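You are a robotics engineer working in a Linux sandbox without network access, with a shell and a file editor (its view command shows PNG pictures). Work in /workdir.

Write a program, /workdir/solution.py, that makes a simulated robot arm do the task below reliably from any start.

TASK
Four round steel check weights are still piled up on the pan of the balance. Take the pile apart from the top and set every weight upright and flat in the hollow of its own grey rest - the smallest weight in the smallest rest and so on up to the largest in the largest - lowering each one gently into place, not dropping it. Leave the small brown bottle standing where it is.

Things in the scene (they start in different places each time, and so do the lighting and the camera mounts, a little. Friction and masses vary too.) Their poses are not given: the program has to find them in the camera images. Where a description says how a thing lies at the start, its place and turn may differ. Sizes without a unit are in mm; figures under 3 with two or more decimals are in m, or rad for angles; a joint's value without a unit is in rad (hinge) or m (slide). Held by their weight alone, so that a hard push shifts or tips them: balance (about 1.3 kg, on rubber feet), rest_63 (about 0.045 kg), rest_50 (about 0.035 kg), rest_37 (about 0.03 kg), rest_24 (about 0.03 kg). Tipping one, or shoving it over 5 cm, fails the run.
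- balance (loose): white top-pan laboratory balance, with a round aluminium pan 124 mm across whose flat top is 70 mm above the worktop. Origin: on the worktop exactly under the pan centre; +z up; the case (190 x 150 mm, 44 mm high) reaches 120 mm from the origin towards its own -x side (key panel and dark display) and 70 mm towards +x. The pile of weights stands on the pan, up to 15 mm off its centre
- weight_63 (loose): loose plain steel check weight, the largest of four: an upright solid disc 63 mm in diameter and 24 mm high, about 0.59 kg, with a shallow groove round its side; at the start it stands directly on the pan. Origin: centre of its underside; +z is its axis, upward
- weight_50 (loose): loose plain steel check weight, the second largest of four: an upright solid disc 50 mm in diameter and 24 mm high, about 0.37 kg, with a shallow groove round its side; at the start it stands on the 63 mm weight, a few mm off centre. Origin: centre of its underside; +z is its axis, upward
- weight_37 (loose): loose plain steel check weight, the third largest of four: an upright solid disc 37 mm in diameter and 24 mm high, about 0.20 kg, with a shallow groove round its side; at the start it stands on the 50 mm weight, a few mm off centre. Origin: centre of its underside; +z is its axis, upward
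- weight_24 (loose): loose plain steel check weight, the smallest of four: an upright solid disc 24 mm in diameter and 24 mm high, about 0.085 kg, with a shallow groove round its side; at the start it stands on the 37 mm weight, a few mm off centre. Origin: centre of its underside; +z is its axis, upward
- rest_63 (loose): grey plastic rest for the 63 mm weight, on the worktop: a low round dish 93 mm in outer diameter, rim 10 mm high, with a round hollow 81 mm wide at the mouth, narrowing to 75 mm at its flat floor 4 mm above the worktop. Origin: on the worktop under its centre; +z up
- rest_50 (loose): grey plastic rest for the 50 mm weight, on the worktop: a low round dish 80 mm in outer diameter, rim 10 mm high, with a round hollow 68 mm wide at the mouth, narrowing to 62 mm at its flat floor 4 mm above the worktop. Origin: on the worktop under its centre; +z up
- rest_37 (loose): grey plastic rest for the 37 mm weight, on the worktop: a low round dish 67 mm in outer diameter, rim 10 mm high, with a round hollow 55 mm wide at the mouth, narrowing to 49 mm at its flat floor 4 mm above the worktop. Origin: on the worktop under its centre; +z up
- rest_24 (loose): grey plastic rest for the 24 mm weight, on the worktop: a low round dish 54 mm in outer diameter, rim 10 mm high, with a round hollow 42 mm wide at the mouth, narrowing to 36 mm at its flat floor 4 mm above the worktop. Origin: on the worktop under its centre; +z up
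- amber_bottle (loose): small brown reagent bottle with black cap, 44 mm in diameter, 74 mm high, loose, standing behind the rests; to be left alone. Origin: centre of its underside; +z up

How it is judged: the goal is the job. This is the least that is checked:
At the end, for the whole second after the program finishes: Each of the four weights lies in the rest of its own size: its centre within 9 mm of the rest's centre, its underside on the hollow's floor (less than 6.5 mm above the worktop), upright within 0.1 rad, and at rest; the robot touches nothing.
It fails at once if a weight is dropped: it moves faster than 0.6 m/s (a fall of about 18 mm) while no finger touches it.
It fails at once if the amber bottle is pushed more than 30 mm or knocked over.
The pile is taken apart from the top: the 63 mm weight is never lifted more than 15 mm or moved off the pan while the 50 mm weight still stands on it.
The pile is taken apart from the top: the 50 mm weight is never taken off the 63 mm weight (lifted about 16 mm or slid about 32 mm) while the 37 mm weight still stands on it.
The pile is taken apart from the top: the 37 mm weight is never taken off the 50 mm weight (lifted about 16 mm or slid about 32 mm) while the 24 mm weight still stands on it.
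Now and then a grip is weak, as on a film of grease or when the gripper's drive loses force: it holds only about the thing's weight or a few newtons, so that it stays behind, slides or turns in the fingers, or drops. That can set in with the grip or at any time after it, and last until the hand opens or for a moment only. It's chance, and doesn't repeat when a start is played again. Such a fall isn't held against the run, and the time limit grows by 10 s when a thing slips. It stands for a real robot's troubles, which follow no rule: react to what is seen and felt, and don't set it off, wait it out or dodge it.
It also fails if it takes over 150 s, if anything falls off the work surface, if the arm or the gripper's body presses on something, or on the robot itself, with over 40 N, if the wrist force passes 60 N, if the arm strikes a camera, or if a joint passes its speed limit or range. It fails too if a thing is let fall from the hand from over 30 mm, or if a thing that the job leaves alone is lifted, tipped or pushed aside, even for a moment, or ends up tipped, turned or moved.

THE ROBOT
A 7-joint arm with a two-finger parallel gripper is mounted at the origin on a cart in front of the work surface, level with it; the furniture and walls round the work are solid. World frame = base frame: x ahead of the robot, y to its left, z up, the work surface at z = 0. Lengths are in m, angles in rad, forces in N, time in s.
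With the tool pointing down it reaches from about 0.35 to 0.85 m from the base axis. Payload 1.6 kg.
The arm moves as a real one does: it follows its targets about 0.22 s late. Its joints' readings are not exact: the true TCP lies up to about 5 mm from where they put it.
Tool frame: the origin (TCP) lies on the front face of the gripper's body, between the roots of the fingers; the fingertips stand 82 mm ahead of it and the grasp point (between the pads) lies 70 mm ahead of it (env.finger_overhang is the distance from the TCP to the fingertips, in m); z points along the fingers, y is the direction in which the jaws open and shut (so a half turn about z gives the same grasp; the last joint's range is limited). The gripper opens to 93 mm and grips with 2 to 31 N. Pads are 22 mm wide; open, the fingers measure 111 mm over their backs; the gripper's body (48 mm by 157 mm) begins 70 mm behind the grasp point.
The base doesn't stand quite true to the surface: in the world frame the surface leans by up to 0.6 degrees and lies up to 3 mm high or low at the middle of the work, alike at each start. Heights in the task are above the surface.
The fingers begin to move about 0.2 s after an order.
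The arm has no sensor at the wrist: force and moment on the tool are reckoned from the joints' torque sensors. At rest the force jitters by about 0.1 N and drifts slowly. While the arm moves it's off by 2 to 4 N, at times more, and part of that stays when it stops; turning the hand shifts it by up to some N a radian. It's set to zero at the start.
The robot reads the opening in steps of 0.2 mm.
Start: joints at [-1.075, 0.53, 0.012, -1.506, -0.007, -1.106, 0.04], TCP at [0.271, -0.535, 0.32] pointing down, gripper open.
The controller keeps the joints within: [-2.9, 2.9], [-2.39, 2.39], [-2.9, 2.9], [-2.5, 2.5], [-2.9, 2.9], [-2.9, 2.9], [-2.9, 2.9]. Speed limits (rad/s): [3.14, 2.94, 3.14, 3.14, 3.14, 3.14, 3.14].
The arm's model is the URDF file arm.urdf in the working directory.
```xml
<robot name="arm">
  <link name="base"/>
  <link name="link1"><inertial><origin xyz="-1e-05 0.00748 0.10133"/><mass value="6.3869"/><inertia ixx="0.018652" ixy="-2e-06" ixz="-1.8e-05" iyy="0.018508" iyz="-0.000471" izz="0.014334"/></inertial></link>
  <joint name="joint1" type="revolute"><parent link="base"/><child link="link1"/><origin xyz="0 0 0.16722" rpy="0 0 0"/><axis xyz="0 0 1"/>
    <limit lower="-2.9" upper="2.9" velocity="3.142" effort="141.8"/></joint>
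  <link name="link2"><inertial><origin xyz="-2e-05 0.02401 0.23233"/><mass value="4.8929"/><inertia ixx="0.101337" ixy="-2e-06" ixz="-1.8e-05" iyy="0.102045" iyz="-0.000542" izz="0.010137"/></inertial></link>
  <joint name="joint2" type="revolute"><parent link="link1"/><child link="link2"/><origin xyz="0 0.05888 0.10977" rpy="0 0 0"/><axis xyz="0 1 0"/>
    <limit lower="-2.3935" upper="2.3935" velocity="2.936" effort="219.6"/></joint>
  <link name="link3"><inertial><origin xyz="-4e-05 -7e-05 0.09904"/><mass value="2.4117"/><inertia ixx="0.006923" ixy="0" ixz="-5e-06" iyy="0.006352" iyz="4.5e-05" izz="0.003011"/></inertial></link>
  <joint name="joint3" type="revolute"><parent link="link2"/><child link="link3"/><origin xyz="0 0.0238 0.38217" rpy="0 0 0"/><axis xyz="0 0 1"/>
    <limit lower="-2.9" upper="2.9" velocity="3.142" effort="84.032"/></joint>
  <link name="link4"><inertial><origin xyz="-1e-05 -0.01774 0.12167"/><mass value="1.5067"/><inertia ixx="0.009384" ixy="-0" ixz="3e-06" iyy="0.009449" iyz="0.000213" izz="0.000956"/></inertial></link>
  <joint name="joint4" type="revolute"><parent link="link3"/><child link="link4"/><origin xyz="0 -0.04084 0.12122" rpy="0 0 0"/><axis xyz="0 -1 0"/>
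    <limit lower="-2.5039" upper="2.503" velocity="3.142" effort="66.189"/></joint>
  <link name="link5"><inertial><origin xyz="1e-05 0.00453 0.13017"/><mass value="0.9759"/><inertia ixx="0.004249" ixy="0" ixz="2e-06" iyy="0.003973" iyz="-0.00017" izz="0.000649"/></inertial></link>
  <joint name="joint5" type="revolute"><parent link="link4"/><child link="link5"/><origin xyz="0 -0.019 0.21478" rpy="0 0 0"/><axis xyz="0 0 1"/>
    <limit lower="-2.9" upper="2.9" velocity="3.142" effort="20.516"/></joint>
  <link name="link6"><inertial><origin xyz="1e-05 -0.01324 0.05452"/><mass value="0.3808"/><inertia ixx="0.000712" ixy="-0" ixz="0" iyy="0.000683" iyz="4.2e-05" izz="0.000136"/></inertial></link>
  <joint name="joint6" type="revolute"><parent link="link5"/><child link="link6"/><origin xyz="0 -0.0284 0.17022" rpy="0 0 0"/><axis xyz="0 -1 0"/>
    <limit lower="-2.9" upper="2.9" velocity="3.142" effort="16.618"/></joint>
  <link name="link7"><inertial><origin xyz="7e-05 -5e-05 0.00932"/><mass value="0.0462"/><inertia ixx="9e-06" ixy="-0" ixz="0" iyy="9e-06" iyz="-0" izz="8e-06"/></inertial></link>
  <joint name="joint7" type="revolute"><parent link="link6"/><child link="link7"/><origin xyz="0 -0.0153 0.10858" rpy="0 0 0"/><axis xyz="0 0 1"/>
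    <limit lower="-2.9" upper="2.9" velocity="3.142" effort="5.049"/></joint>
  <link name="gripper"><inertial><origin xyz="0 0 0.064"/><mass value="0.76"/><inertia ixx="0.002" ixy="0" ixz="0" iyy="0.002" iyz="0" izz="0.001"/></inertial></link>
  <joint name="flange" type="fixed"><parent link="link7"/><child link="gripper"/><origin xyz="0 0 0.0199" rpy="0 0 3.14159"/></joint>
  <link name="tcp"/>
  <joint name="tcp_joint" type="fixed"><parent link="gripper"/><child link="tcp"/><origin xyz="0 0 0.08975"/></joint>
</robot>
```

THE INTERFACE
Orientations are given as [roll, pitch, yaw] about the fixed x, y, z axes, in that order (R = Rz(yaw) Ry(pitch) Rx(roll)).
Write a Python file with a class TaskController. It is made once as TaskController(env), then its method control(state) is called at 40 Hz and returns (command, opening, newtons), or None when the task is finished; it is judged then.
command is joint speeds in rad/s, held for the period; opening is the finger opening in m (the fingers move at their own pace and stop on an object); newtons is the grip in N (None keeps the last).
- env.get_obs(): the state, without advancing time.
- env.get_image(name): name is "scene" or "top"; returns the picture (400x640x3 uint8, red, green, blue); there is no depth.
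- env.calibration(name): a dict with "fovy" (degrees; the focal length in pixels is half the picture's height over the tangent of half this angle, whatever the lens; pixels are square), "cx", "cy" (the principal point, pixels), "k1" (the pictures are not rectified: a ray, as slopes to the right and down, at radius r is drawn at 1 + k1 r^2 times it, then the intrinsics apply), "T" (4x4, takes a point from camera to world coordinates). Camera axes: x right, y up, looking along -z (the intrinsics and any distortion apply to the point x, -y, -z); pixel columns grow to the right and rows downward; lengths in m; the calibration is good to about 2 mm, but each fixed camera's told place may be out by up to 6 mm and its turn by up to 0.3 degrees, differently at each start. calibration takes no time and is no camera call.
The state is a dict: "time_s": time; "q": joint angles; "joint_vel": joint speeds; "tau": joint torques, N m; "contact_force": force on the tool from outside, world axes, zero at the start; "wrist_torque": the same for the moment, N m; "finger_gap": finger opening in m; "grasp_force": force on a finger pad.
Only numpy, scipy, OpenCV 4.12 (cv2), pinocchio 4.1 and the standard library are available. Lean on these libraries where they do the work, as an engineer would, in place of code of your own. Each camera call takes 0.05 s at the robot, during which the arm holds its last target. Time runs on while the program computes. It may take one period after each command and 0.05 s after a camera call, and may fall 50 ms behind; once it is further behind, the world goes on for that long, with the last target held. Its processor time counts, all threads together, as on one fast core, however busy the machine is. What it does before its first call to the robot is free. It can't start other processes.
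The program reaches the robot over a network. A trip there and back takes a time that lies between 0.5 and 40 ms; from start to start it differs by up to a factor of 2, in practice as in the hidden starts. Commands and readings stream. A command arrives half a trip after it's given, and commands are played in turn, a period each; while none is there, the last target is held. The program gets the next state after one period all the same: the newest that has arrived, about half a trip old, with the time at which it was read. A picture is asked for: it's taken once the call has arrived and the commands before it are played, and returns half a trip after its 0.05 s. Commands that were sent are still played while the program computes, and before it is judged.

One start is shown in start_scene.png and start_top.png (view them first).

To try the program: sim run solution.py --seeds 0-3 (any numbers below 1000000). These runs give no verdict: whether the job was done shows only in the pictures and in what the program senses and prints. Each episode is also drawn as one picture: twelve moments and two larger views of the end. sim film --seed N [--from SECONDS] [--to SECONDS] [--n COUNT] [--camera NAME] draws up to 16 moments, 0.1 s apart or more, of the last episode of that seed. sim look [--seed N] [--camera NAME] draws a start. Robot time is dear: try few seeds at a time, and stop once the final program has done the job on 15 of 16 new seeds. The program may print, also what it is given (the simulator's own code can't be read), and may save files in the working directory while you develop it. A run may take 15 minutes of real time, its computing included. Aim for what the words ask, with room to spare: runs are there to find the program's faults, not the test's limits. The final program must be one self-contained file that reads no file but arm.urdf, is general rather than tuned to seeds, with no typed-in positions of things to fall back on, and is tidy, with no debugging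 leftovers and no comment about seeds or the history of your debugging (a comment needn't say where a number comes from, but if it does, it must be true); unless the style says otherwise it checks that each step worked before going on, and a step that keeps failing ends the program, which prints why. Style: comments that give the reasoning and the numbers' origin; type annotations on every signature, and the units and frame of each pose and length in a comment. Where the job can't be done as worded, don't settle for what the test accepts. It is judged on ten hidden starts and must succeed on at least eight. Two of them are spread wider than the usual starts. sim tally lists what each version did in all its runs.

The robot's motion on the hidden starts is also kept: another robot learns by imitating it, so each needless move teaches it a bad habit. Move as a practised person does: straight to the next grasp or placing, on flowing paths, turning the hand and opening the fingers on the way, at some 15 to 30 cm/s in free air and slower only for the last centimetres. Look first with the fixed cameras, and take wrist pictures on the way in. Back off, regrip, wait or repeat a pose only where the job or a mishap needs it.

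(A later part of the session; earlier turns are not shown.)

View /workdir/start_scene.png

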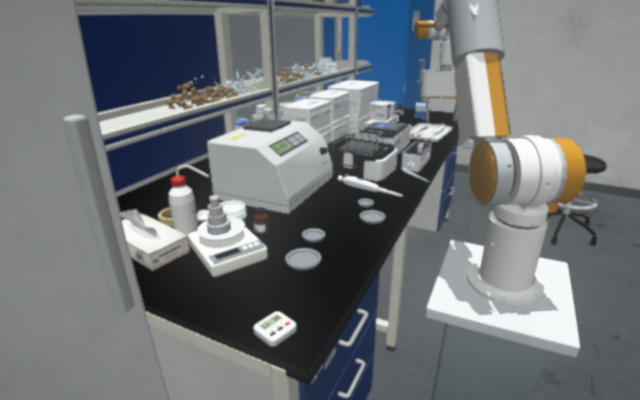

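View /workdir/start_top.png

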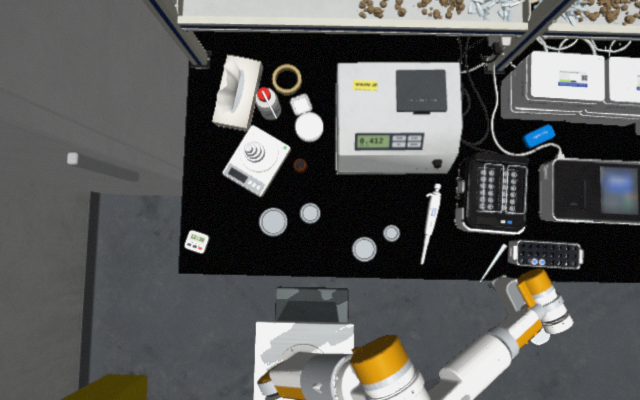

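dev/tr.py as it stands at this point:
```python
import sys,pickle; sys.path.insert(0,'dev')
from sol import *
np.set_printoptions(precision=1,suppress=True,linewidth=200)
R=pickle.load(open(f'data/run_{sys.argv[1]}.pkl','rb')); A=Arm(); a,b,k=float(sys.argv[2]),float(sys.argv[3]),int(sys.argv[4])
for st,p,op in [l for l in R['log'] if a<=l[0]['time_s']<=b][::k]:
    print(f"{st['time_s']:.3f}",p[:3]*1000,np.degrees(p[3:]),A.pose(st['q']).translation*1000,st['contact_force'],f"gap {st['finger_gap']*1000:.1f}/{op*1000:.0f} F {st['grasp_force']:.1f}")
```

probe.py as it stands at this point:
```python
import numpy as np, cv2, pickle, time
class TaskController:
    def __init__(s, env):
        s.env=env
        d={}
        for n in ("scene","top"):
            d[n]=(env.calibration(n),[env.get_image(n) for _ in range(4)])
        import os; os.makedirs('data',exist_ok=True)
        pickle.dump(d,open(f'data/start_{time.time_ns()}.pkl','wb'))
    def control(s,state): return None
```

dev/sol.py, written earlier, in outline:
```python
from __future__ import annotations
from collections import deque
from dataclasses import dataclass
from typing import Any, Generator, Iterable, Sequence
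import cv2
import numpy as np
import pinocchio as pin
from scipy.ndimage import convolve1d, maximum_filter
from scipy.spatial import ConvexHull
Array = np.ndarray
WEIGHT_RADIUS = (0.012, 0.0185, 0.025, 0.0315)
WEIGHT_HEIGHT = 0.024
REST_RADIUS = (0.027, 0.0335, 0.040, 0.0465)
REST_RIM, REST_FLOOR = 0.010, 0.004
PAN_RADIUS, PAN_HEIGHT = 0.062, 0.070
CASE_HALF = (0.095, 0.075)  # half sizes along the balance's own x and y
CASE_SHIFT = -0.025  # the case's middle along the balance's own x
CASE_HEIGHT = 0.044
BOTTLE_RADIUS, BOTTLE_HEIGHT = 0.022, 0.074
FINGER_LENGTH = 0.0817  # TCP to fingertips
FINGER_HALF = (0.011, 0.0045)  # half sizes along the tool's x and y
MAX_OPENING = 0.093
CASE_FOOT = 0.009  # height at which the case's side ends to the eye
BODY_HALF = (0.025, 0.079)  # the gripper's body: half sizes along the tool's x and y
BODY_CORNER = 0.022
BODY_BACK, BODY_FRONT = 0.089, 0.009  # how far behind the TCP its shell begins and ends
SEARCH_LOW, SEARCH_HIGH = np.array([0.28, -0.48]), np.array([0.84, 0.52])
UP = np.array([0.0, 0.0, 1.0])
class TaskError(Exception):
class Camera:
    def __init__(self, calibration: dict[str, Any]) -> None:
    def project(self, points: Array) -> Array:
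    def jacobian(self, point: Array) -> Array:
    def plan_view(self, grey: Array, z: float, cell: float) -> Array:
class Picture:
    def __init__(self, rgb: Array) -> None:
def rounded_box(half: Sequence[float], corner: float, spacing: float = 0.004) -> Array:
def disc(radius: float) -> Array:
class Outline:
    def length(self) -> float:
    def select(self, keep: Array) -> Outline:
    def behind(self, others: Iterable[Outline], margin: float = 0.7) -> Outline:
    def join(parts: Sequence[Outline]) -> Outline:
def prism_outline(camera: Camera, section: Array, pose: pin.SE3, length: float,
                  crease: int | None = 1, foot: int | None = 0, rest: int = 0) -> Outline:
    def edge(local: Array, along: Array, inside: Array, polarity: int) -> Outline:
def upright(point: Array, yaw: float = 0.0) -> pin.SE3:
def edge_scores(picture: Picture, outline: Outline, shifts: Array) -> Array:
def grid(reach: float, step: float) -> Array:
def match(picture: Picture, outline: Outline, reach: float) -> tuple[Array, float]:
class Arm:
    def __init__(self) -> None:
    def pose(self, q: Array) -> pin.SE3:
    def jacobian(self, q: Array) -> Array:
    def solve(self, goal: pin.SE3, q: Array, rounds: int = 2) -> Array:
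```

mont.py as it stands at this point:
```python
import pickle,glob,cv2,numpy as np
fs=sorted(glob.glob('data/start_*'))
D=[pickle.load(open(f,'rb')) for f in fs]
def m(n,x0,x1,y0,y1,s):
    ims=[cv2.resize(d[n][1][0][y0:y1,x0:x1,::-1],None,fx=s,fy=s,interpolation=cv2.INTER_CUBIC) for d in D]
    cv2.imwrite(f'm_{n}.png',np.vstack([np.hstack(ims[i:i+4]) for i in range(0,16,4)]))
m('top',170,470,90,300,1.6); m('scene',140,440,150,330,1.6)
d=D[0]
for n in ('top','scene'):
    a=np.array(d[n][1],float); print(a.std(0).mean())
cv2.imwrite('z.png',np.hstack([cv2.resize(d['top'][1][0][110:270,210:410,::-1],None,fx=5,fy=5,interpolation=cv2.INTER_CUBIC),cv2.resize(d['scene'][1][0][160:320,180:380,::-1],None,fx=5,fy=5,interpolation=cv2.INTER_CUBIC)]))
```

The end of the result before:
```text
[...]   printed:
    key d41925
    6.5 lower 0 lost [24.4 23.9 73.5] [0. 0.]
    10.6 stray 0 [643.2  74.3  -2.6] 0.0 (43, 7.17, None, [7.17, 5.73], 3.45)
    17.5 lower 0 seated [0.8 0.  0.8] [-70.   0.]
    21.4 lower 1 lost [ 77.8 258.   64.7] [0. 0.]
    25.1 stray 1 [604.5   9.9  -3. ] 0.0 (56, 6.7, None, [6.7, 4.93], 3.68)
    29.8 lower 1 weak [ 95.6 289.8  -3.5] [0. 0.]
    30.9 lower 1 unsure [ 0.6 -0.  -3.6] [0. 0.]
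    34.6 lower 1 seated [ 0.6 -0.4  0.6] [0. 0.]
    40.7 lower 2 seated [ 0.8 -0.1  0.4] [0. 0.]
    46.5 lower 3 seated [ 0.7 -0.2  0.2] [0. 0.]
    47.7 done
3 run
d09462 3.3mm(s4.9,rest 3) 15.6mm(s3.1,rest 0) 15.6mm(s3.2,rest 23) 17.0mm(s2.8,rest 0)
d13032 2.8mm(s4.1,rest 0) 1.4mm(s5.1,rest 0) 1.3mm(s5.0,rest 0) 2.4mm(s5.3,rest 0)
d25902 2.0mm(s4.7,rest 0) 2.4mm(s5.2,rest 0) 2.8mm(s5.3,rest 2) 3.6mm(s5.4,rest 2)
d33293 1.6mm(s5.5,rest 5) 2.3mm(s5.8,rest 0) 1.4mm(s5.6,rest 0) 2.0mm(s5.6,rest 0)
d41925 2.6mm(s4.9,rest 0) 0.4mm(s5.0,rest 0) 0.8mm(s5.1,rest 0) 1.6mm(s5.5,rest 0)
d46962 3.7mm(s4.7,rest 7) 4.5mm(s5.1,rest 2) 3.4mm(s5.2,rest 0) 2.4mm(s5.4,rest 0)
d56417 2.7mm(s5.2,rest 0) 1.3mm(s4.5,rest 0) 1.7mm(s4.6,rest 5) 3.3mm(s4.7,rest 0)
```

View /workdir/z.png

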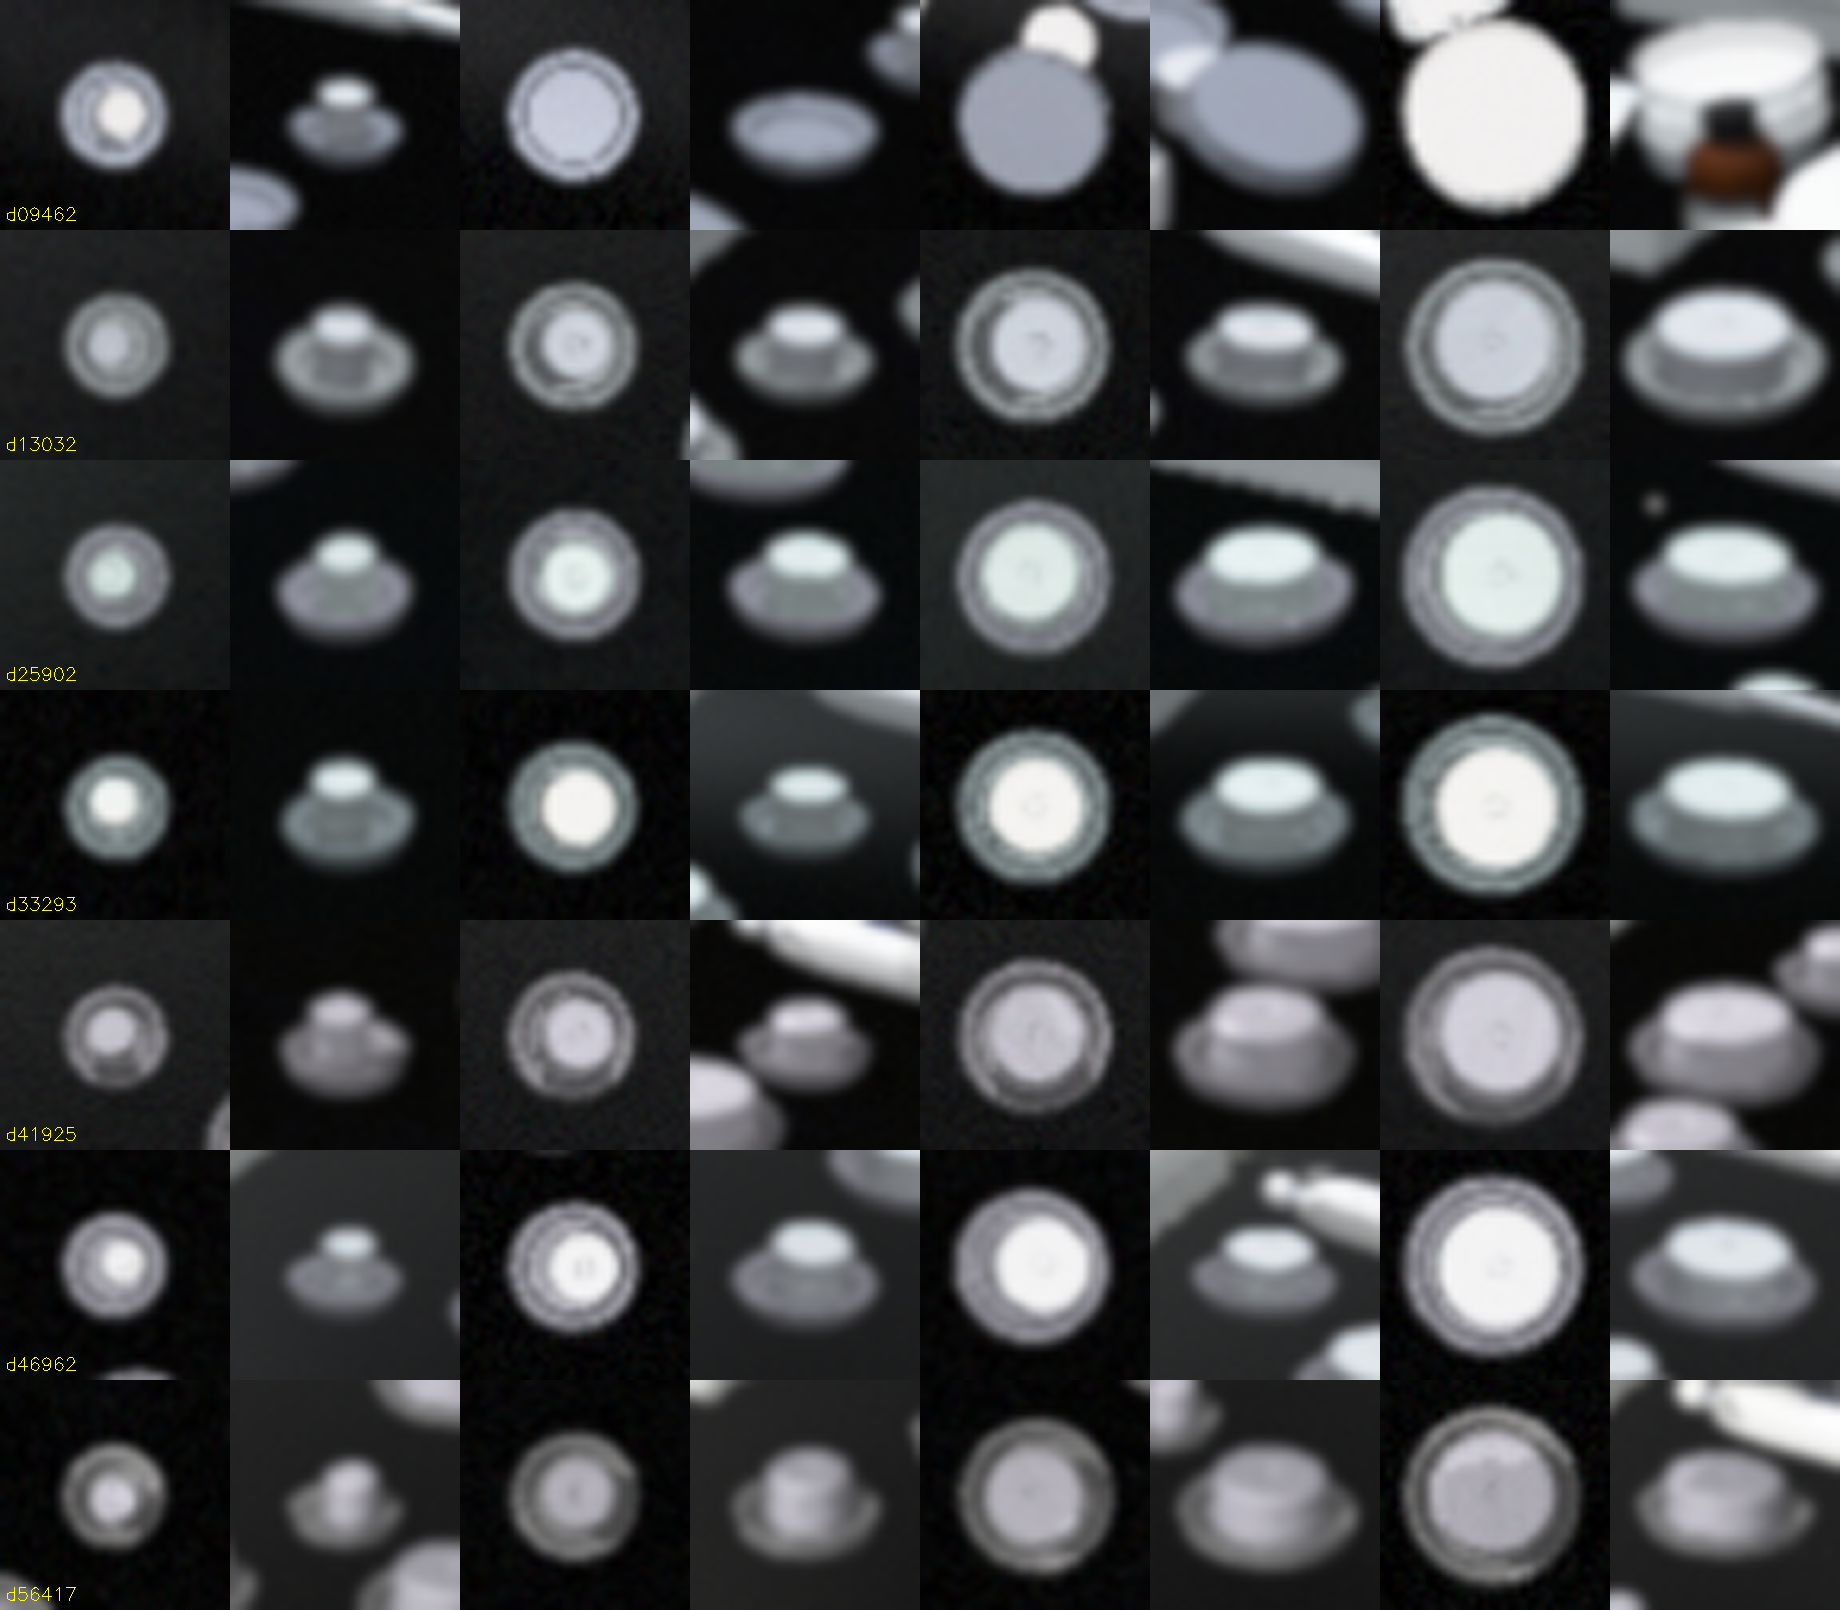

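```bash
cd /workdir; sim film --seed 20 --from 30.9 --to 31.96 --n 9 --camera scene; python3 dev/tr.py d13032 15.6 17.9 3;  python3 dev/tr.py d46962 6.6 7.5 1; python3 dev/tr.py d25902 52.2 54.9 3
```

```bash
cd /workdir; ls -t pics | head -2; python3 -c "
import cv2,glob,os
f=max(glob.glob('pics/part*'),key=os.path.getmtime); cv2.imwrite('z.png',cv2.imread(f)); print(cv2.imread(f).shape)"
```

View /workdir/z.png

```text
picture: /workdir/pics/part_1_20.png
15.608 [ 540.5 -160.1   24.6] [0. 0.] [ 543.7 -153.3   38.4] [-0.3  0.6 -0.6] gap 36.4/0 F 12.0
15.683 [ 540.5 -160.1   21.6] [0. 0.] [ 542.5 -157.1   34.5] [-0.1  1.2 -0.8] gap 36.4/0 F 12.0
15.758 [ 540.5 -160.1   18.6] [0. 0.] [ 541.7 -158.2   30. ] [ 0.1  0.9 -0.8] gap 36.4/0 F 12.0
15.833 [ 540.5 -160.1   15.6] [0. 0.] [ 541.3 -158.6   26. ] [ 0.1  0.8 -0.5] gap 36.4/0 F 12.0
15.908 [ 540.5 -160.1   12.7] [0. 0.] [ 541.2 -158.9   22.7] [ 0.2  0.9 -0.5] gap 36.4/0 F 12.0
15.983 [ 540.5 -160.1   10.7] [0. 0.] [ 541.2 -159.2   19.9] [ 0.3  1.1 -0.8] gap 36.4/0 F 12.0
16.058 [ 540.5 -160.1   10.2] [0. 0.] [ 541.3 -159.5   17.1] [ 0.7  1.3 -0.7] gap 36.4/0 F 12.0
16.133 [ 540.5 -160.1   16. ] [0. 0.] [ 541.5 -159.6   15.4] [-1.6  3.3 14.7] gap 36.7/0 F 6.0
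16.208 [ 540.5 -160.1   15.6] [0. 0.] [ 541.7 -159.6   14.6] [-0.2  3.5 13.2] gap 36.7/0 F 6.0
16.283 [ 540.5 -160.1   15.1] [0. 0.] [ 541.7 -159.7   14.8] [ 1.1  1.2 -0.2] gap 36.7/0 F 6.0
16.358 [ 540.5 -160.1   14.7] [0. 0.] [ 541.3 -159.8   14.8] [ 1.   1.2 -1. ] gap 36.7/0 F 6.0
16.433 [ 540.5 -160.1   14.2] [0. 0.] [ 541.  -159.9   14.9] [ 1.   1.3 -1. ] gap 36.7/0 F 6.0
16.508 [ 540.5 -160.1   13.8] [0. 0.] [ 541.  -160.1   14.9] [ 0.8  1.2 -1. ] gap 36.7/0 F 6.0
16.583 [ 540.5 -160.1   13.3] [0. 0.] [ 540.9 -160.2   14.9] [ 0.8  1.1 -0.9] gap 36.7/0 F 6.0
16.658 [ 540.5 -160.1   12.9] [0. 0.] [ 540.9 -160.2   14.9] [ 0.6  1.4 -1. ] gap 36.7/0 F 6.0
16.733 [ 540.5 -160.1   12.4] [0. 0.] [ 541.2 -160.3   14.9] [ 0.6  1.3 -0.7] gap 36.7/0 F 6.0
16.808 [ 540.5 -160.1   12. ] [0. 0.] [ 541.2 -160.3   14.7] [-0.   2.2  7.4] gap 36.7/0 F 6.0
16.883 [ 540.5 -160.1   11.5] [0. 0.] [ 541.2 -160.4   14.6] [-0.8  2.8 10.6] gap 36.7/0 F 6.0
16.958 [ 540.5 -160.1   11.1] [0. 0.] [ 541.3 -160.4   14.6] [-1.9  3.4 14.5] gap 36.7/0 F 6.0
17.033 [ 540.5 -160.1   10.6] [0. 0.] [ 541.3 -160.4   14.4] [-1.6  3.7 13.9] gap 36.7/0 F 6.0
17.108 [ 540.5 -160.1   10.2] [0. 0.] [ 541.5 -160.4   14. ] [-1.4  4.4 14.2] gap 36.7/0 F 6.0
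17.183 [ 540.5 -160.1    9.7] [0. 0.] [ 541.6 -160.4   13.6] [-1.5  4.9 14.7] gap 36.7/0 F 6.0
17.258 [ 540.5 -160.1    9.3] [0. 0.] [ 541.7 -160.4   13.1] [-1.   4.6 14.6] gap 36.7/0 F 6.0
17.333 [ 540.5 -160.1    8.8] [0. 0.] [ 541.8 -160.4   12.7] [-0.9  4.3 14.3] gap 36.7/0 F 6.0
17.408 [ 540.5 -160.1    8.4] [0. 0.] [ 541.9 -160.4   12.3] [-1.   4.5 14.2] gap 36.7/0 F 6.0
17.483 [ 540.5 -160.1    7.9] [0. 0.] [ 542.  -160.4   11.9] [-0.8  5.  14.3] gap 36.7/0 F 6.0
17.558 [ 540.5 -160.1    7.5] [0. 0.] [ 542.1 -160.4   11.4] [-0.8  4.8 14.1] gap 36.7/0 F 6.0
17.633 [ 540.5 -160.1    7. ] [0. 0.] [ 542.1 -160.4   11. ] [-0.7  5.  14. ] gap 36.7/0 F 6.0
17.708 [ 540.5 -160.1    6.6] [0. 0.] [ 542.2 -160.4   10.6] [-0.3  5.1 14.2] gap 36.7/0 F 6.0
17.783 [ 540.5 -160.1   10.1] [0. 0.] [ 542.3 -160.4   10.1] [-0.5  4.9 14.1] gap 36.8/53 F 6.0
17.858 [ 540.5 -160.1   10.1] [0. 0.] [ 542.3 -160.4    9.7] [-0.4  5.1 13.9] gap 36.8/53 F 6.0
6.608 [544.2 -17.2  53.8] [0. 0.] [563.6  41.1  94.8] [ 1.6 -1.3  0.2] gap 23.6/0 F 10.0
6.633 [542.5 -22.7  50.5] [0. 0.] [561.8  35.1  90.8] [ 2.  -1.3 -0.1] gap 23.6/0 F 10.0
6.658 [540.9 -27.9  47.4] [0. 0.] [560.   29.   86.8] [ 1.2 -0.9 -0. ] gap 23.6/0 F 10.0
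6.683 [539.5 -32.7  44.7] [0. 0.] [558.2  22.9  82.8] [ 1.  -0.9  0.5] gap 23.6/0 F 10.0
6.708 [538.2 -36.9  42.4] [0. 0.] [556.3  16.7  78.9] [ 1.1 -0.3 -0.4] gap 23.6/0 F 10.0
6.733 [537.1 -40.6  40.3] [0. 0.] [554.5  10.5  74.9] [ 1.7 -0.1 -0.2] gap 23.6/0 F 10.0
6.758 [536.2 -43.6  38.2] [0. 0.] [552.6   4.4  71.1] [ 1.3 -0.3 -0.5] gap 23.9/0 F 2.0
6.783 [535.5 -46.   36.3] [0. 0.] [550.7  -1.5  67.3] [ 1.5 -0.9 -0.6] gap 23.9/0 F 2.0
6.808 [535.  -47.7  34.4] [0. 0.] [548.9  -7.3  63.6] [ 2.4 -1.4 -1. ] gap 23.9/0 F 2.0
6.833 [534.6 -49.   32.8] [0. 0.] [547.1 -12.9  60.1] [ 3.  -1.5 -0.8] gap 23.9/0 F 2.0
6.858 [534.4 -49.8  31.3] [0. 0.] [545.3 -18.1  56.8] [ 2.4 -1.7 -1. ] gap 23.9/0 F 2.0
6.883 [534.2 -50.3  30. ] [0. 0.] [543.6 -23.   53.7] [ 1.8 -1.4 -0.8] gap 23.9/0 F 2.0
6.908 [534.2 -50.5  28.9] [0. 0.] [542.1 -27.6  50.8] [ 1.2 -1.2 -0.7] gap 23.9/0 F 2.0
6.933 [534.1 -50.6  27.9] [0. 0.] [540.8 -31.7  48.2] [ 1.3 -1.  -0.3] gap 23.9/0 F 2.0
6.958 [534.1 -50.6  26.9] [0. 0.] [539.6 -35.4  45.7] [ 1.1 -0.2  0.6] gap 24.2/0 F 0.0
6.983 [534.1 -50.6  25.9] [0. 0.] [538.7 -38.6  43.4] [ 1.3 -0.5  0.4] gap 24.5/0 F 0.0
7.008 [534.1 -50.6  24.9] [0. 0.] [537.9 -41.2  41.3] [ 1.3 -0.5  0.7] gap 24.6/0 F 0.0
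7.033 [534.1 -50.6  23.9] [0. 0.] [537.4 -43.3  39.3] [ 1.5 -0.5  0.4] gap 24.6/0 F 0.0
7.058 [534.1 -50.6  22.9] [0. 0.] [536.9 -45.   37.5] [ 1.6 -0.2  0.3] gap 24.8/0 F 0.0
7.083 [534.1 -50.6  21.9] [0. 0.] [536.6 -46.2  35.8] [ 0.8 -0.6  0.3] gap 24.8/0 F 0.0
7.108 [534.1 -50.6  20.9] [0. 0.] [536.3 -47.1  34.2] [ 0.9 -0.6  0.5] gap 24.8/0 F 0.0
7.133 [534.1 -50.6  32.7] [0. 0.] [536.2 -47.8  32.8] [ 0.3  1.8 10.2] gap 24.8/0 F 4.6
7.158 [534.1 -50.6  31.8] [0. 0.] [536.6 -48.1  31.8] [-0.1  3.8 26.2] gap 23.6/40 F 11.5
7.183 [534.1 -50.6  31.8] [0. 0.] [537.3 -48.4  31.2] [-0.2  5.  30.9] gap 19.9/40 F 13.7
7.208 [534.1 -50.6  31.8] [0. 0.] [537.9 -48.4  30.6] [-0.2  5.9 26.3] gap 14.6/40 F 11.3
7.233 [534.1 -50.6  31.8] [0. 0.] [537.9 -48.4  29.9] [ 0.7  0.1 -0.2] gap 8.9/40 F 0.3
7.258 [534.1 -50.6  31.8] [0. 0.] [537.4 -48.5  29.5] [ 1.2 -0.4  0.5] gap 5.3/40 F 0.0
7.283 [534.1 -50.6  31.8] [0. 0.] [536.6 -48.8  29.1] [ 0.6 -0.8 -0.4] gap 3.2/40 F 0.0
7.308 [534.1 -50.6  31.8] [0. 0.] [535.9 -49.   29.1] [ 0.6 -0.3 -0. ] gap 1.8/40 F 0.0
7.333 [534.1 -50.6  31.8] [0. 0.] [535.3 -49.3  29.1] [ 0.6 -0.8  0. ] gap 1.1/40 F 0.0
7.358 [534.1 -50.6  31.8] [0. 0.] [534.9 -49.5  29.4] [ 0.6 -0.6 -0.1] gap 0.6/40 F 0.0
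7.383 [534.1 -50.6  31.8] [0. 0.] [534.8 -49.7  29.8] [ 0.7 -0.5 -0.2] gap 1.7/40 F 0.0
7.408 [534.1 -50.6  31.8] [0. 0.] [534.8 -49.9  30.3] [ 1.  -0.4 -0.3] gap 5.4/40 F 0.0
7.433 [534.1 -50.6  31.8] [0. 0.] [534.8 -50.1  30.8] [ 0.9 -0.4 -0.6] gap 10.7/40 F 0.0
7.458 [534.1 -50.6  31.8] [0. 0.] [534.8 -50.2  31.2] [ 0.9 -0.5 -0.6] gap 16.9/40 F 0.0
7.483 [534.1 -50.6  31.8] [0. 0.] [534.9 -50.3  31.6] [ 0.7 -0.6 -0.7] gap 23.6/40 F 0.0
52.217 [ 519.5 -159.7   11.5] [0. 0.] [ 520.3 -160.3   12.8] [ 0.9 -2.3  5.2] gap 63.9/0 F 17.9
52.292 [ 519.5 -159.7   14.6] [0. 0.] [ 520.4 -160.4   12.8] [ 0.5 -1.6  6.2] gap 63.9/0 F 17.9
52.367 [ 519.5 -159.7   21.6] [0. 0.] [ 520.4 -160.4   12.9] [ 1.2 -1.9  2.7] gap 63.9/0 F 17.8
52.442 [ 519.4 -160.1   31.4] [0. 0.] [ 520.1 -160.2   13.1] [ 3.  -2.5 -6.5] gap 63.9/0 F 17.4
52.517 [ 518.2 -163.4   38.8] [0. 0.] [ 518.4 -159.3   15. ] [ 2.2 -1.5 -8. ] gap 63.9/0 F 17.4
52.592 [ 515.4 -171.6   40.6] [0. 0.] [ 517.8 -159.2   20.5] [ 2.2 -1.7 -7.7] gap 63.9/0 F 17.4
52.667 [ 511.3 -183.4   40.7] [0. 0.] [ 518.8 -160.4   28.8] [ 2.5 -2.1 -6.3] gap 63.9/0 F 17.4
52.742 [ 506.9 -196.4   40.7] [0. 0.] [ 519.4 -164.4   36.1] [ 2.5 -0.8 -6. ] gap 63.9/0 F 17.4
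52.817 [ 502.6 -208.8   40.7] [0. 0.] [ 517.5 -172.1   40.1] [ 2.5 -0.6 -5.7] gap 63.9/0 F 17.4
52.892 [ 499.2 -218.5   40.1] [0. 0.] [ 513.2 -182.7   41. ] [ 2.2 -0.7 -6.3] gap 63.9/0 F 17.4
52.967 [ 497.6 -223.3   37.4] [0. 0.] [ 508.3 -194.6   41. ] [ 1.6 -1.4 -5.9] gap 63.9/0 F 17.4
53.042 [ 497.2 -224.4   33.1] [0. 0.] [ 504.1 -206.1   40.7] [ 1.5 -2.2 -5.7] gap 63.9/0 F 17.4
53.117 [ 497.2 -224.4   29.8] [0. 0.] [ 500.9 -215.1   39.8] [ 1.5 -2.  -5. ] gap 63.9/0 F 17.4
53.192 [ 497.2 -224.4   26.8] [0. 0.] [ 499.2 -220.5   37.5] [ 1.4 -2.2 -5.8] gap 63.9/0 F 17.4
53.267 [ 497.2 -224.4   23.8] [0. 0.] [ 498.2 -222.6   34.2] [ 1.2 -2.  -5.7] gap 63.9/0 F 17.4
53.342 [ 497.2 -224.4   20.8] [0. 0.] [ 497.9 -223.3   30.8] [ 1.3 -1.5 -5.5] gap 63.9/0 F 17.4
53.417 [ 497.2 -224.4   17.8] [0. 0.] [ 497.7 -223.9   27.7] [ 1.5 -1.5 -5.5] gap 63.9/0 F 17.4
53.492 [ 497.2 -224.4   15.1] [0. 0.] [ 497.6 -224.4   24.8] [ 1.6 -1.7 -5.3] gap 63.9/0 F 17.4
53.567 [ 497.2 -224.4   13.6] [0. 0.] [ 497.7 -224.6   22. ] [ 2.3 -1.8 -5. ] gap 63.9/0 F 17.4
53.642 [ 497.2 -224.4   13.3] [0. 0.] [ 497.9 -224.6   19.2] [ 2.6 -1.4 -5.3] gap 63.9/0 F 17.4
53.717 [ 497.2 -224.4   16.7] [0. 0.] [ 497.7 -224.6   16.9] [ 0.5 -1.6  4.5] gap 63.9/0 F 17.5
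53.792 [ 497.2 -224.4   16.3] [0. 0.] [ 497.3 -224.9   15.8] [ 0.4 -0.5  7.7] gap 64.2/0 F 8.7
53.867 [ 497.2 -224.4   15.8] [0. 0.] [ 497.5 -224.9   15.9] [ 0.6 -0.6  5.7] gap 64.2/0 F 8.6
53.942 [ 497.2 -224.4   15.4] [0. 0.] [ 497.6 -224.8   16.1] [ 1.2 -1.3  1.2] gap 64.2/0 F 8.6
54.017 [ 497.2 -224.4   14.9] [0. 0.] [ 497.6 -224.8   16.2] [ 1.6 -1.5 -0.1] gap 64.2/0 F 8.6
54.092 [ 497.2 -224.4   14.5] [0. 0.] [ 497.6 -224.8   16.3] [ 1.7 -1.6 -1.3] gap 64.2/0 F 8.6
54.167 [ 497.2 -224.4   14. ] [0. 0.] [ 497.7 -224.8   16.2] [ 1.2 -1.6  0.3] gap 64.2/0 F 8.6
54.242 [ 497.2 -224.4   13.6] [0. 0.] [ 497.6 -224.9   16. ] [ 0.5 -1.1  4.4] gap 64.2/0 F 8.7
54.317 [ 497.2 -224.4   13.1] [0. 0.] [ 497.6 -224.9   15.8] [-0.4 -0.4  8. ] gap 64.2/0 F 8.7
54.392 [ 497.2 -224.4   12.7] [0. 0.] [ 497.7 -225.    15.5] [-0.4 -0.8  8. ] gap 64.0/0 F 8.7
54.467 [ 497.2 -224.4   12.2] [0. 0.] [ 497.9 -225.1   15.1] [-0.2 -0.7  8.3] gap 64.0/0 F 8.7
54.542 [ 497.2 -224.4   11.8] [0. 0.] [ 498.1 -225.3   14.7] [-0.  -0.9  7.6] gap 64.0/0 F 8.7
54.617 [ 497.2 -224.4   11.3] [0. 0.] [ 498.2 -225.4   14.3] [ 0.7 -1.5  7.4] gap 64.0/0 F 8.7
54.692 [ 497.2 -224.4   10.9] [0. 0.] [ 498.4 -225.5   13.9] [ 0.4 -1.6  7.8] gap 63.9/0 F 8.7
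54.767 [ 497.2 -224.4   10.4] [0. 0.] [ 498.5 -225.6   13.5] [ 0.8 -2.   6.7] gap 63.9/0 F 8.7
54.842 [ 497.2 -224.4   13.2] [0. 0.] [ 498.6 -225.7   13.1] [ 0.4 -2.2  6.7] gap 63.9/79 F 8.8
```

```text
part_1_20.png
film_46_25.png
(900, 1200, 3)
```

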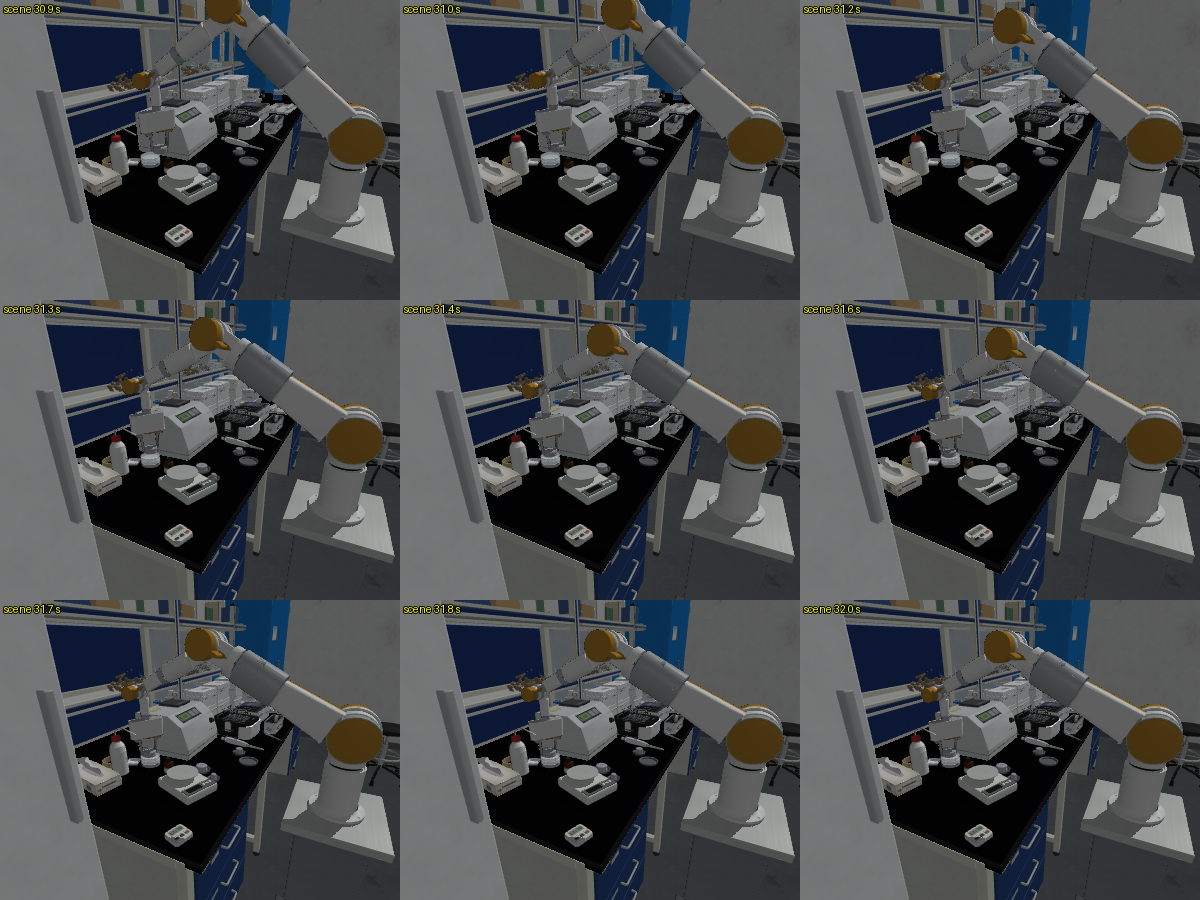

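```bash
cd /workdir; sim run probe.py --seeds 20,24,30-59 | grep -c "ran"; cat > dev/t12.py <<'E'
import sys,pickle,glob; sys.path.insert(0,'dev')
from sol import *
np.set_printoptions(precision=2,suppress=True,linewidth=200)
for f in sorted(glob.glob('data/start_*')):
    D=pickle.load(open(f,'rb')); sv=Survey(Arm(),{n:D[n][0] for n in D}); sc=Scene(sv); top=Picture(D['top'][1][0]); cam=sv.cameras['top']; cell=.003
    view=cam.plan_view(top.grey,REST_RIM,cell); out=[]
    for i,radius in enumerate(REST_RADIUS):
        distance = cell * np.linalg.norm(grid((radius + 0.009) / cell, 1), axis=-1)
        template = np.clip((radius - distance) / cell + 0.5, 0, 1).astype(np.float32)
        scores = cv2.matchTemplate(view, template, cv2.TM_CCOEFF_NORMED)
        peaks = np.argwhere((scores == maximum_filter(scores, 9)) & (scores > 0.6)); fits=[]
        for peak in sorted(peaks, key=lambda p: -scores[tuple(p)])[:6]:
            xy = SEARCH_LOW + cell * (peak + len(template) // 2); sv.put('r',xy); sv.put(REST_NAMES[i],xy); o=sc.rest_outline('top',i); sh=match(top,o,1.4)[0]
            ring=REST_SECTIONS[i]/radius
            pts=np.stack([np.insert((radius+s)*ring,2,0,1) for s in(-.013,-.0075,-.0035,.004)])+sv.point('r',.01)
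            g=cv2.remap(top.grey,(cam.project(pts)+sh).astype('float32'),None,cv2.INTER_CUBIC)
            ringd=np.median(((g[0]+g[2])/2-g[1])/g[0]); step=np.percentile((g[2]-g[3])/(g[0]-np.median(view)),25)
            fits.append((round(float(ringd),2),round(float(step),2),round(sc.roundness(top,o,sh),2),int(g[0].mean())))
        out.append(sorted(fits,reverse=True)[:3])
    print(*[str(o[:2]).replace(' ','') for o in out], [f for f in out[3] if f[3]>225][:1])
E
python3 dev/t12.py
```

```text
32
[(0.08,0.84,1.39,147),(-0.0,0.16,0.17,154)] [(0.11,0.0,0.77,109),(0.09,0.84,1.41,149)] [(0.16,0.01,0.87,111),(0.1,0.8,1.36,150)] [(0.13,0.01,0.84,112),(0.09,0.83,1.39,147)] []
[(0.09,0.84,1.36,147),(0.0,0.16,0.69,146)] [(0.13,0.02,0.83,108),(0.09,0.83,1.35,143)] [(0.14,-0.01,0.83,112),(0.09,0.85,1.35,142)] [(0.14,-0.02,0.59,150),(0.11,-0.01,0.85,115)] []
[(0.12,0.79,1.37,152),(-0.0,0.23,0.78,157)] [(0.18,-0.01,0.83,122),(0.13,0.83,1.42,151)] [(0.13,-0.0,0.92,119),(0.1,0.8,1.36,147)] [(0.15,0.84,1.42,158),(0.14,0.02,0.87,116)] []
[(0.15,0.74,1.41,188),(0.01,0.25,0.73,197)] [(0.18,0.02,0.88,137),(0.17,0.73,1.38,190)] [(0.19,0.74,1.41,194),(0.16,0.0,0.86,139)] [(0.18,0.01,0.74,143),(0.17,0.72,1.37,188)] []
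[(0.14,0.79,1.41,171),(0.01,0.18,0.65,175)] [(0.19,-0.02,0.75,127),(0.14,-0.07,0.28,31)] [(0.17,-0.0,0.88,123),(0.15,0.77,1.41,174)] [(0.18,-0.01,0.84,128),(0.18,-0.02,0.35,70)] []
[(0.15,0.77,1.43,181),(0.01,0.37,0.76,46)] [(0.16,-0.0,0.88,127),(0.14,0.72,1.42,184)] [(0.19,0.0,0.93,132),(0.13,0.77,1.46,178)] [(0.17,0.75,1.44,186),(0.13,-0.01,0.46,75)] []
[(0.12,0.83,1.12,175),(0.04,0.16,0.16,56)] [(0.15,0.0,0.64,129),(0.12,0.78,0.99,177)] [(0.14,0.01,0.54,137),(0.13,0.8,1.04,179)] [(0.15,0.01,0.59,135),(0.12,0.86,1.14,172)] []
[(0.13,0.79,1.4,151),(0.01,0.19,0.85,162)] [(0.17,0.01,0.82,107),(0.16,-0.14,0.27,27)] [(0.17,-0.0,0.9,117),(0.15,0.78,1.39,159)] [(0.18,-0.0,0.85,116),(0.15,-0.08,0.6,66)] []
[(0.14,0.74,1.42,186),(0.0,0.22,0.85,194)] [(0.16,0.74,1.45,189),(0.15,0.02,0.93,132)] [(0.15,0.78,1.43,181),(0.15,0.02,0.93,134)] [(0.18,0.76,1.4,188),(0.13,-0.05,0.57,76)] []
[(0.16,0.75,1.4,202),(0.0,0.23,0.52,200)] [(0.16,0.77,1.43,196),(0.16,-0.01,0.89,148)] [(0.15,-0.04,0.31,75),(0.13,0.77,1.42,190)] [(0.18,0.76,1.42,199),(0.14,-0.01,0.27,79)] []
[(0.12,0.82,1.24,164),(0.0,0.26,0.69,166)] [(0.13,0.83,1.18,162),(0.13,0.02,0.71,123)] [(0.13,0.0,0.66,116),(0.09,0.82,1.05,150)] [(0.14,0.85,1.2,161),(0.14,0.01,0.59,115)] []
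[(0.05,0.86,1.37,128),(-0.0,0.16,0.8,207)] [(0.08,0.84,1.37,133),(0.07,0.0,0.8,97)] [(0.17,0.01,0.7,109),(0.07,0.87,1.36,131)] [(0.09,0.02,0.84,108),(0.05,0.87,1.35,130)] []
[(0.13,0.76,1.4,150),(0.0,0.25,0.76,160)] [(0.15,0.0,0.85,107),(0.14,0.73,1.38,155)] [(0.15,0.73,1.38,158),(0.13,-0.01,0.87,113)] [(0.16,0.76,1.38,156),(0.16,0.01,0.87,113)] []
[(0.14,0.82,1.08,156),(0.01,0.29,0.72,169)] [(0.18,-0.04,0.57,110),(0.16,0.89,1.25,164)] [(0.19,-0.0,0.54,121),(0.12,0.78,0.98,157)] [(0.16,0.83,1.14,163),(0.1,-0.01,0.52,116)] []
[(0.13,0.67,1.41,165),(0.01,0.18,0.6,161)] [(0.19,-0.0,0.77,119),(0.16,-0.15,0.27,26)] [(0.17,0.03,0.91,121),(0.13,0.79,1.38,162)] [(0.17,-0.02,0.61,156),(0.16,0.01,0.85,122)] []
[(0.19,0.79,1.22,198),(0.04,0.13,0.15,56)] [(0.19,0.76,1.11,192),(0.19,-0.01,0.65,138)] [(0.2,-0.0,0.64,138),(0.17,0.78,1.04,184)] [(0.19,0.8,1.18,197),(0.18,-0.01,0.55,138)] []
[(0.09,1.01,1.32,131),(0.02,0.02,0.38,131)] [(0.09,-0.13,0.34,30),(0.06,0.94,1.03,123)] [(0.09,1.14,1.26,106),(0.05,-0.01,0.59,101)] [(0.2,-0.03,0.59,111),(0.18,0.06,0.77,77)] []
[(0.04,0.88,1.05,144),(-0.0,0.14,0.73,191)] [(0.11,0.0,0.55,108),(0.1,0.96,1.19,145)] [(0.22,-0.01,0.68,114),(0.08,1.0,1.22,144)] [(0.14,-0.01,0.71,118),(0.09,1.04,1.36,147)] []
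[(0.13,0.78,1.24,190),(0.13,0.04,0.57,42)] [(0.14,0.75,1.22,196),(0.14,0.02,0.76,142)] [(0.16,0.02,0.75,145),(0.14,0.82,1.38,200)] [(0.19,0.01,0.86,151),(0.14,0.72,1.13,196)] []
[(0.18,0.72,1.42,172),(0.0,0.3,0.82,187)] [(0.21,0.73,1.4,180),(0.17,-0.02,0.35,25)] [(0.18,0.74,1.42,176),(0.15,-0.02,0.91,127)] [(0.2,0.73,1.39,173),(0.19,-0.09,0.25,71)] []
[(0.14,0.78,1.41,184),(0.01,0.22,0.59,186)] [(0.2,0.05,0.24,33),(0.16,0.0,0.89,135)] [(0.19,-0.0,0.88,138),(0.14,0.77,1.4,182)] [(0.14,0.78,1.39,180),(0.14,-0.07,0.33,75)] []
[(0.11,0.87,1.39,148),(0.0,0.12,0.76,194)] [(0.19,-0.38,0.3,32),(0.11,0.84,1.37,148)] [(0.14,-0.0,0.84,118),(0.12,0.86,1.36,150)] [(0.11,0.88,1.41,148),(0.11,0.02,0.7,118)] []
[(0.15,0.97,1.12,152),(0.06,-0.0,0.11,59)] [(0.19,-0.0,0.6,118),(0.14,0.8,0.93,158)] [(0.14,0.85,0.99,154),(0.13,-0.03,0.51,120)] [(0.17,-0.02,0.53,118),(0.12,0.91,1.03,147)] []
[(0.13,0.97,1.14,151),(0.03,0.3,0.19,58)] [(0.18,0.93,1.16,157),(0.17,-0.01,0.61,111)] [(0.21,-0.05,0.54,114),(0.15,0.89,1.08,155)] [(0.17,-0.02,0.55,118),(0.16,0.9,1.12,156)] []
[(0.1,0.8,1.12,159),(0.06,-0.04,0.22,47)] [(0.13,-0.0,0.59,116),(0.1,0.81,1.13,159)] [(0.13,0.85,1.22,163),(0.13,-0.01,0.61,117)] [(0.18,-0.0,0.54,124),(0.12,0.86,1.2,161)] []
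[(0.15,0.78,1.4,163),(0.0,0.22,0.71,165)] [(0.16,0.0,0.71,123),(0.14,0.76,1.4,162)] [(0.15,-0.16,0.45,66),(0.13,0.79,1.38,159)] [(0.15,-0.0,0.87,121),(0.13,0.78,1.41,159)] []
[(0.11,0.89,1.18,149),(0.08,0.01,0.21,50)] [(0.13,-0.03,0.62,114),(0.1,0.77,1.0,148)] [(0.15,0.86,1.22,157),(0.09,0.02,0.52,110)] [(0.16,0.85,1.15,156),(0.16,0.0,0.67,119)] []
[(0.14,0.81,1.41,158),(0.0,0.23,0.24,170)] [(0.18,0.0,0.88,118),(0.15,0.79,1.41,163)] [(0.17,0.02,0.86,119),(0.15,0.79,1.43,165)] [(0.17,0.0,0.91,122),(0.14,0.83,1.39,137)] []
[(0.15,0.86,1.22,149),(0.0,0.28,0.27,188)] [(0.19,0.02,0.66,109),(0.16,0.8,1.16,176)] [(0.17,0.78,1.26,182),(0.15,-0.02,0.61,127)] [(0.21,0.0,0.56,130),(0.14,0.8,1.14,170)] []
[(0.15,0.94,1.02,157),(0.02,0.04,0.04,103)] [(0.16,-0.01,0.56,116),(0.14,1.09,1.2,155)] [(0.17,-0.0,0.65,117),(0.11,0.99,1.07,152)] [(0.12,0.67,0.7,155),(0.12,0.01,0.59,115)] [(-0.01, 0.48, 0.61, 241)]
[(0.15,0.89,1.11,158),(0.01,0.31,0.66,165)] [(0.15,0.8,1.04,162),(0.14,-0.0,0.6,116)] [(0.18,-0.01,0.55,118),(0.15,0.75,0.91,164)] [(0.13,0.89,1.07,147),(0.11,-0.01,0.49,122)] []
[(0.13,0.76,1.42,178),(0.0,0.26,0.76,198)] [(0.17,0.73,1.43,192),(0.14,-0.01,0.9,137)] [(0.17,0.76,1.39,184),(0.12,0.01,0.96,146)] [(0.16,0.0,0.95,144),(0.14,0.73,1.39,182)] []
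[(0.08,0.87,1.41,139),(-0.01,0.2,0.68,145)] [(0.11,0.03,0.9,105),(0.08,0.86,1.42,140)] [(0.21,-0.01,0.87,108),(0.07,0.84,1.39,138)] [(0.18,-0.34,0.49,57),(0.17,-0.01,0.83,107)] []
[(0.07,0.87,1.44,141),(-0.0,0.2,0.79,162)] [(0.09,-0.02,0.84,104),(0.08,0.85,1.42,157)] [(0.09,0.02,0.92,120),(0.07,0.84,1.43,157)] [(0.09,-0.0,0.89,121),(0.09,-0.02,0.57,154)] []
[(0.13,0.87,1.49,175),(-0.0,0.24,0.79,185)] [(0.14,-0.02,0.92,137),(0.13,0.8,1.43,178)] [(0.15,0.01,0.88,131),(0.15,-0.12,0.3,68)] [(0.21,0.0,0.89,131),(0.14,0.7,1.2,173)] []
[(0.14,0.79,1.43,178),(0.0,0.24,0.24,190)] [(0.15,0.78,1.44,182),(0.15,0.02,0.91,131)] [(0.17,0.77,1.41,184),(0.17,-0.01,0.91,130)] [(0.17,0.02,0.93,136),(0.15,0.76,1.4,176)] []
[(0.1,0.83,1.41,153),(-0.0,0.21,0.78,158)] [(0.1,0.0,0.89,121),(0.1,-0.37,0.32,22)] [(0.12,0.82,1.4,156),(0.11,0.01,0.87,114)] [(0.12,0.81,1.38,155),(0.09,-0.01,0.9,126)] []
[(0.11,0.83,1.03,155),(0.05,-0.05,0.16,50)] [(0.13,-0.01,0.53,116),(0.1,0.87,1.2,147)] [(0.13,0.87,1.18,160),(0.13,0.03,0.64,106)] [(0.17,-0.02,0.68,118),(0.11,0.82,1.04,157)] []
[(0.1,0.84,1.43,149),(0.0,0.23,0.75,154)] [(0.11,0.79,1.36,149),(0.11,0.01,0.88,114)] [(0.14,-0.02,0.83,111),(0.12,0.8,1.37,148)] [(0.12,0.01,0.69,114),(0.11,-0.21,0.6,65)] []
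[(0.1,0.79,1.42,173),(-0.0,0.41,0.83,47)] [(0.15,0.79,1.43,187),(0.14,0.01,0.88,131)] [(0.22,-0.0,0.93,139),(0.16,0.78,1.43,191)] [(0.18,0.0,0.83,143),(0.18,-0.13,0.63,76)] []
[(0.1,0.84,1.41,150),(0.0,0.56,0.84,43)] [(0.13,-0.02,0.85,113),(0.11,0.79,1.37,155)] [(0.13,-0.0,0.86,114),(0.1,0.81,1.37,153)] [(0.11,0.8,1.38,154),(0.11,0.02,0.87,120)] []
[(0.05,0.87,1.4,137),(-0.0,0.16,0.63,140)] [(0.13,-0.02,0.85,111),(0.07,-0.13,0.48,29)] [(0.14,-0.04,0.83,109),(0.05,0.85,1.38,136)] [(0.07,0.01,0.91,111),(0.07,-0.02,0.6,146)] []
[(0.14,0.79,0.94,160),(0.02,0.02,0.1,63)] [(0.14,0.79,0.94,162),(0.14,0.01,0.5,117)] [(0.16,0.87,1.06,161),(0.13,-0.03,0.5,121)] [(0.18,-0.03,0.56,120),(0.14,0.9,1.06,154)] []
[(0.16,0.77,1.44,178),(0.07,0.24,0.58,37)] [(0.2,-0.0,0.89,127),(0.14,0.79,1.45,174)] [(0.15,0.0,0.9,133),(0.15,-0.41,0.46,69)] [(0.16,0.02,0.96,129),(0.15,0.79,1.43,175)] []
[(0.11,0.77,1.38,169),(0.01,0.21,0.5,174)] [(0.15,0.03,0.9,123),(0.12,0.79,1.44,170)] [(0.17,0.01,0.91,124),(0.12,0.79,1.43,174)] [(0.15,-0.01,0.92,127),(0.13,0.8,1.42,174)] []
[(0.06,0.86,1.4,141),(-0.0,0.17,0.81,201)] [(0.12,0.02,0.89,112),(0.07,0.83,1.38,141)] [(0.14,-0.38,0.29,57),(0.08,0.87,1.43,141)] [(0.11,0.03,0.95,114),(0.1,-0.58,0.35,62)] []
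[(0.08,0.9,0.93,129),(0.01,0.2,0.56,135)] [(0.14,0.01,0.46,99),(0.07,0.91,0.94,131)] [(0.08,-0.03,0.49,99),(0.05,0.87,0.82,128)] [(0.09,-0.02,0.41,101),(0.06,0.85,0.83,131)] []
[(0.12,0.92,1.34,175),(0.04,-0.2,0.31,46)] [(0.13,0.0,0.8,137),(0.12,0.95,1.37,172)] [(0.14,0.93,1.28,175),(0.14,-0.01,0.84,130)] [(0.17,0.0,0.67,135),(0.12,0.98,1.38,173)] []
```

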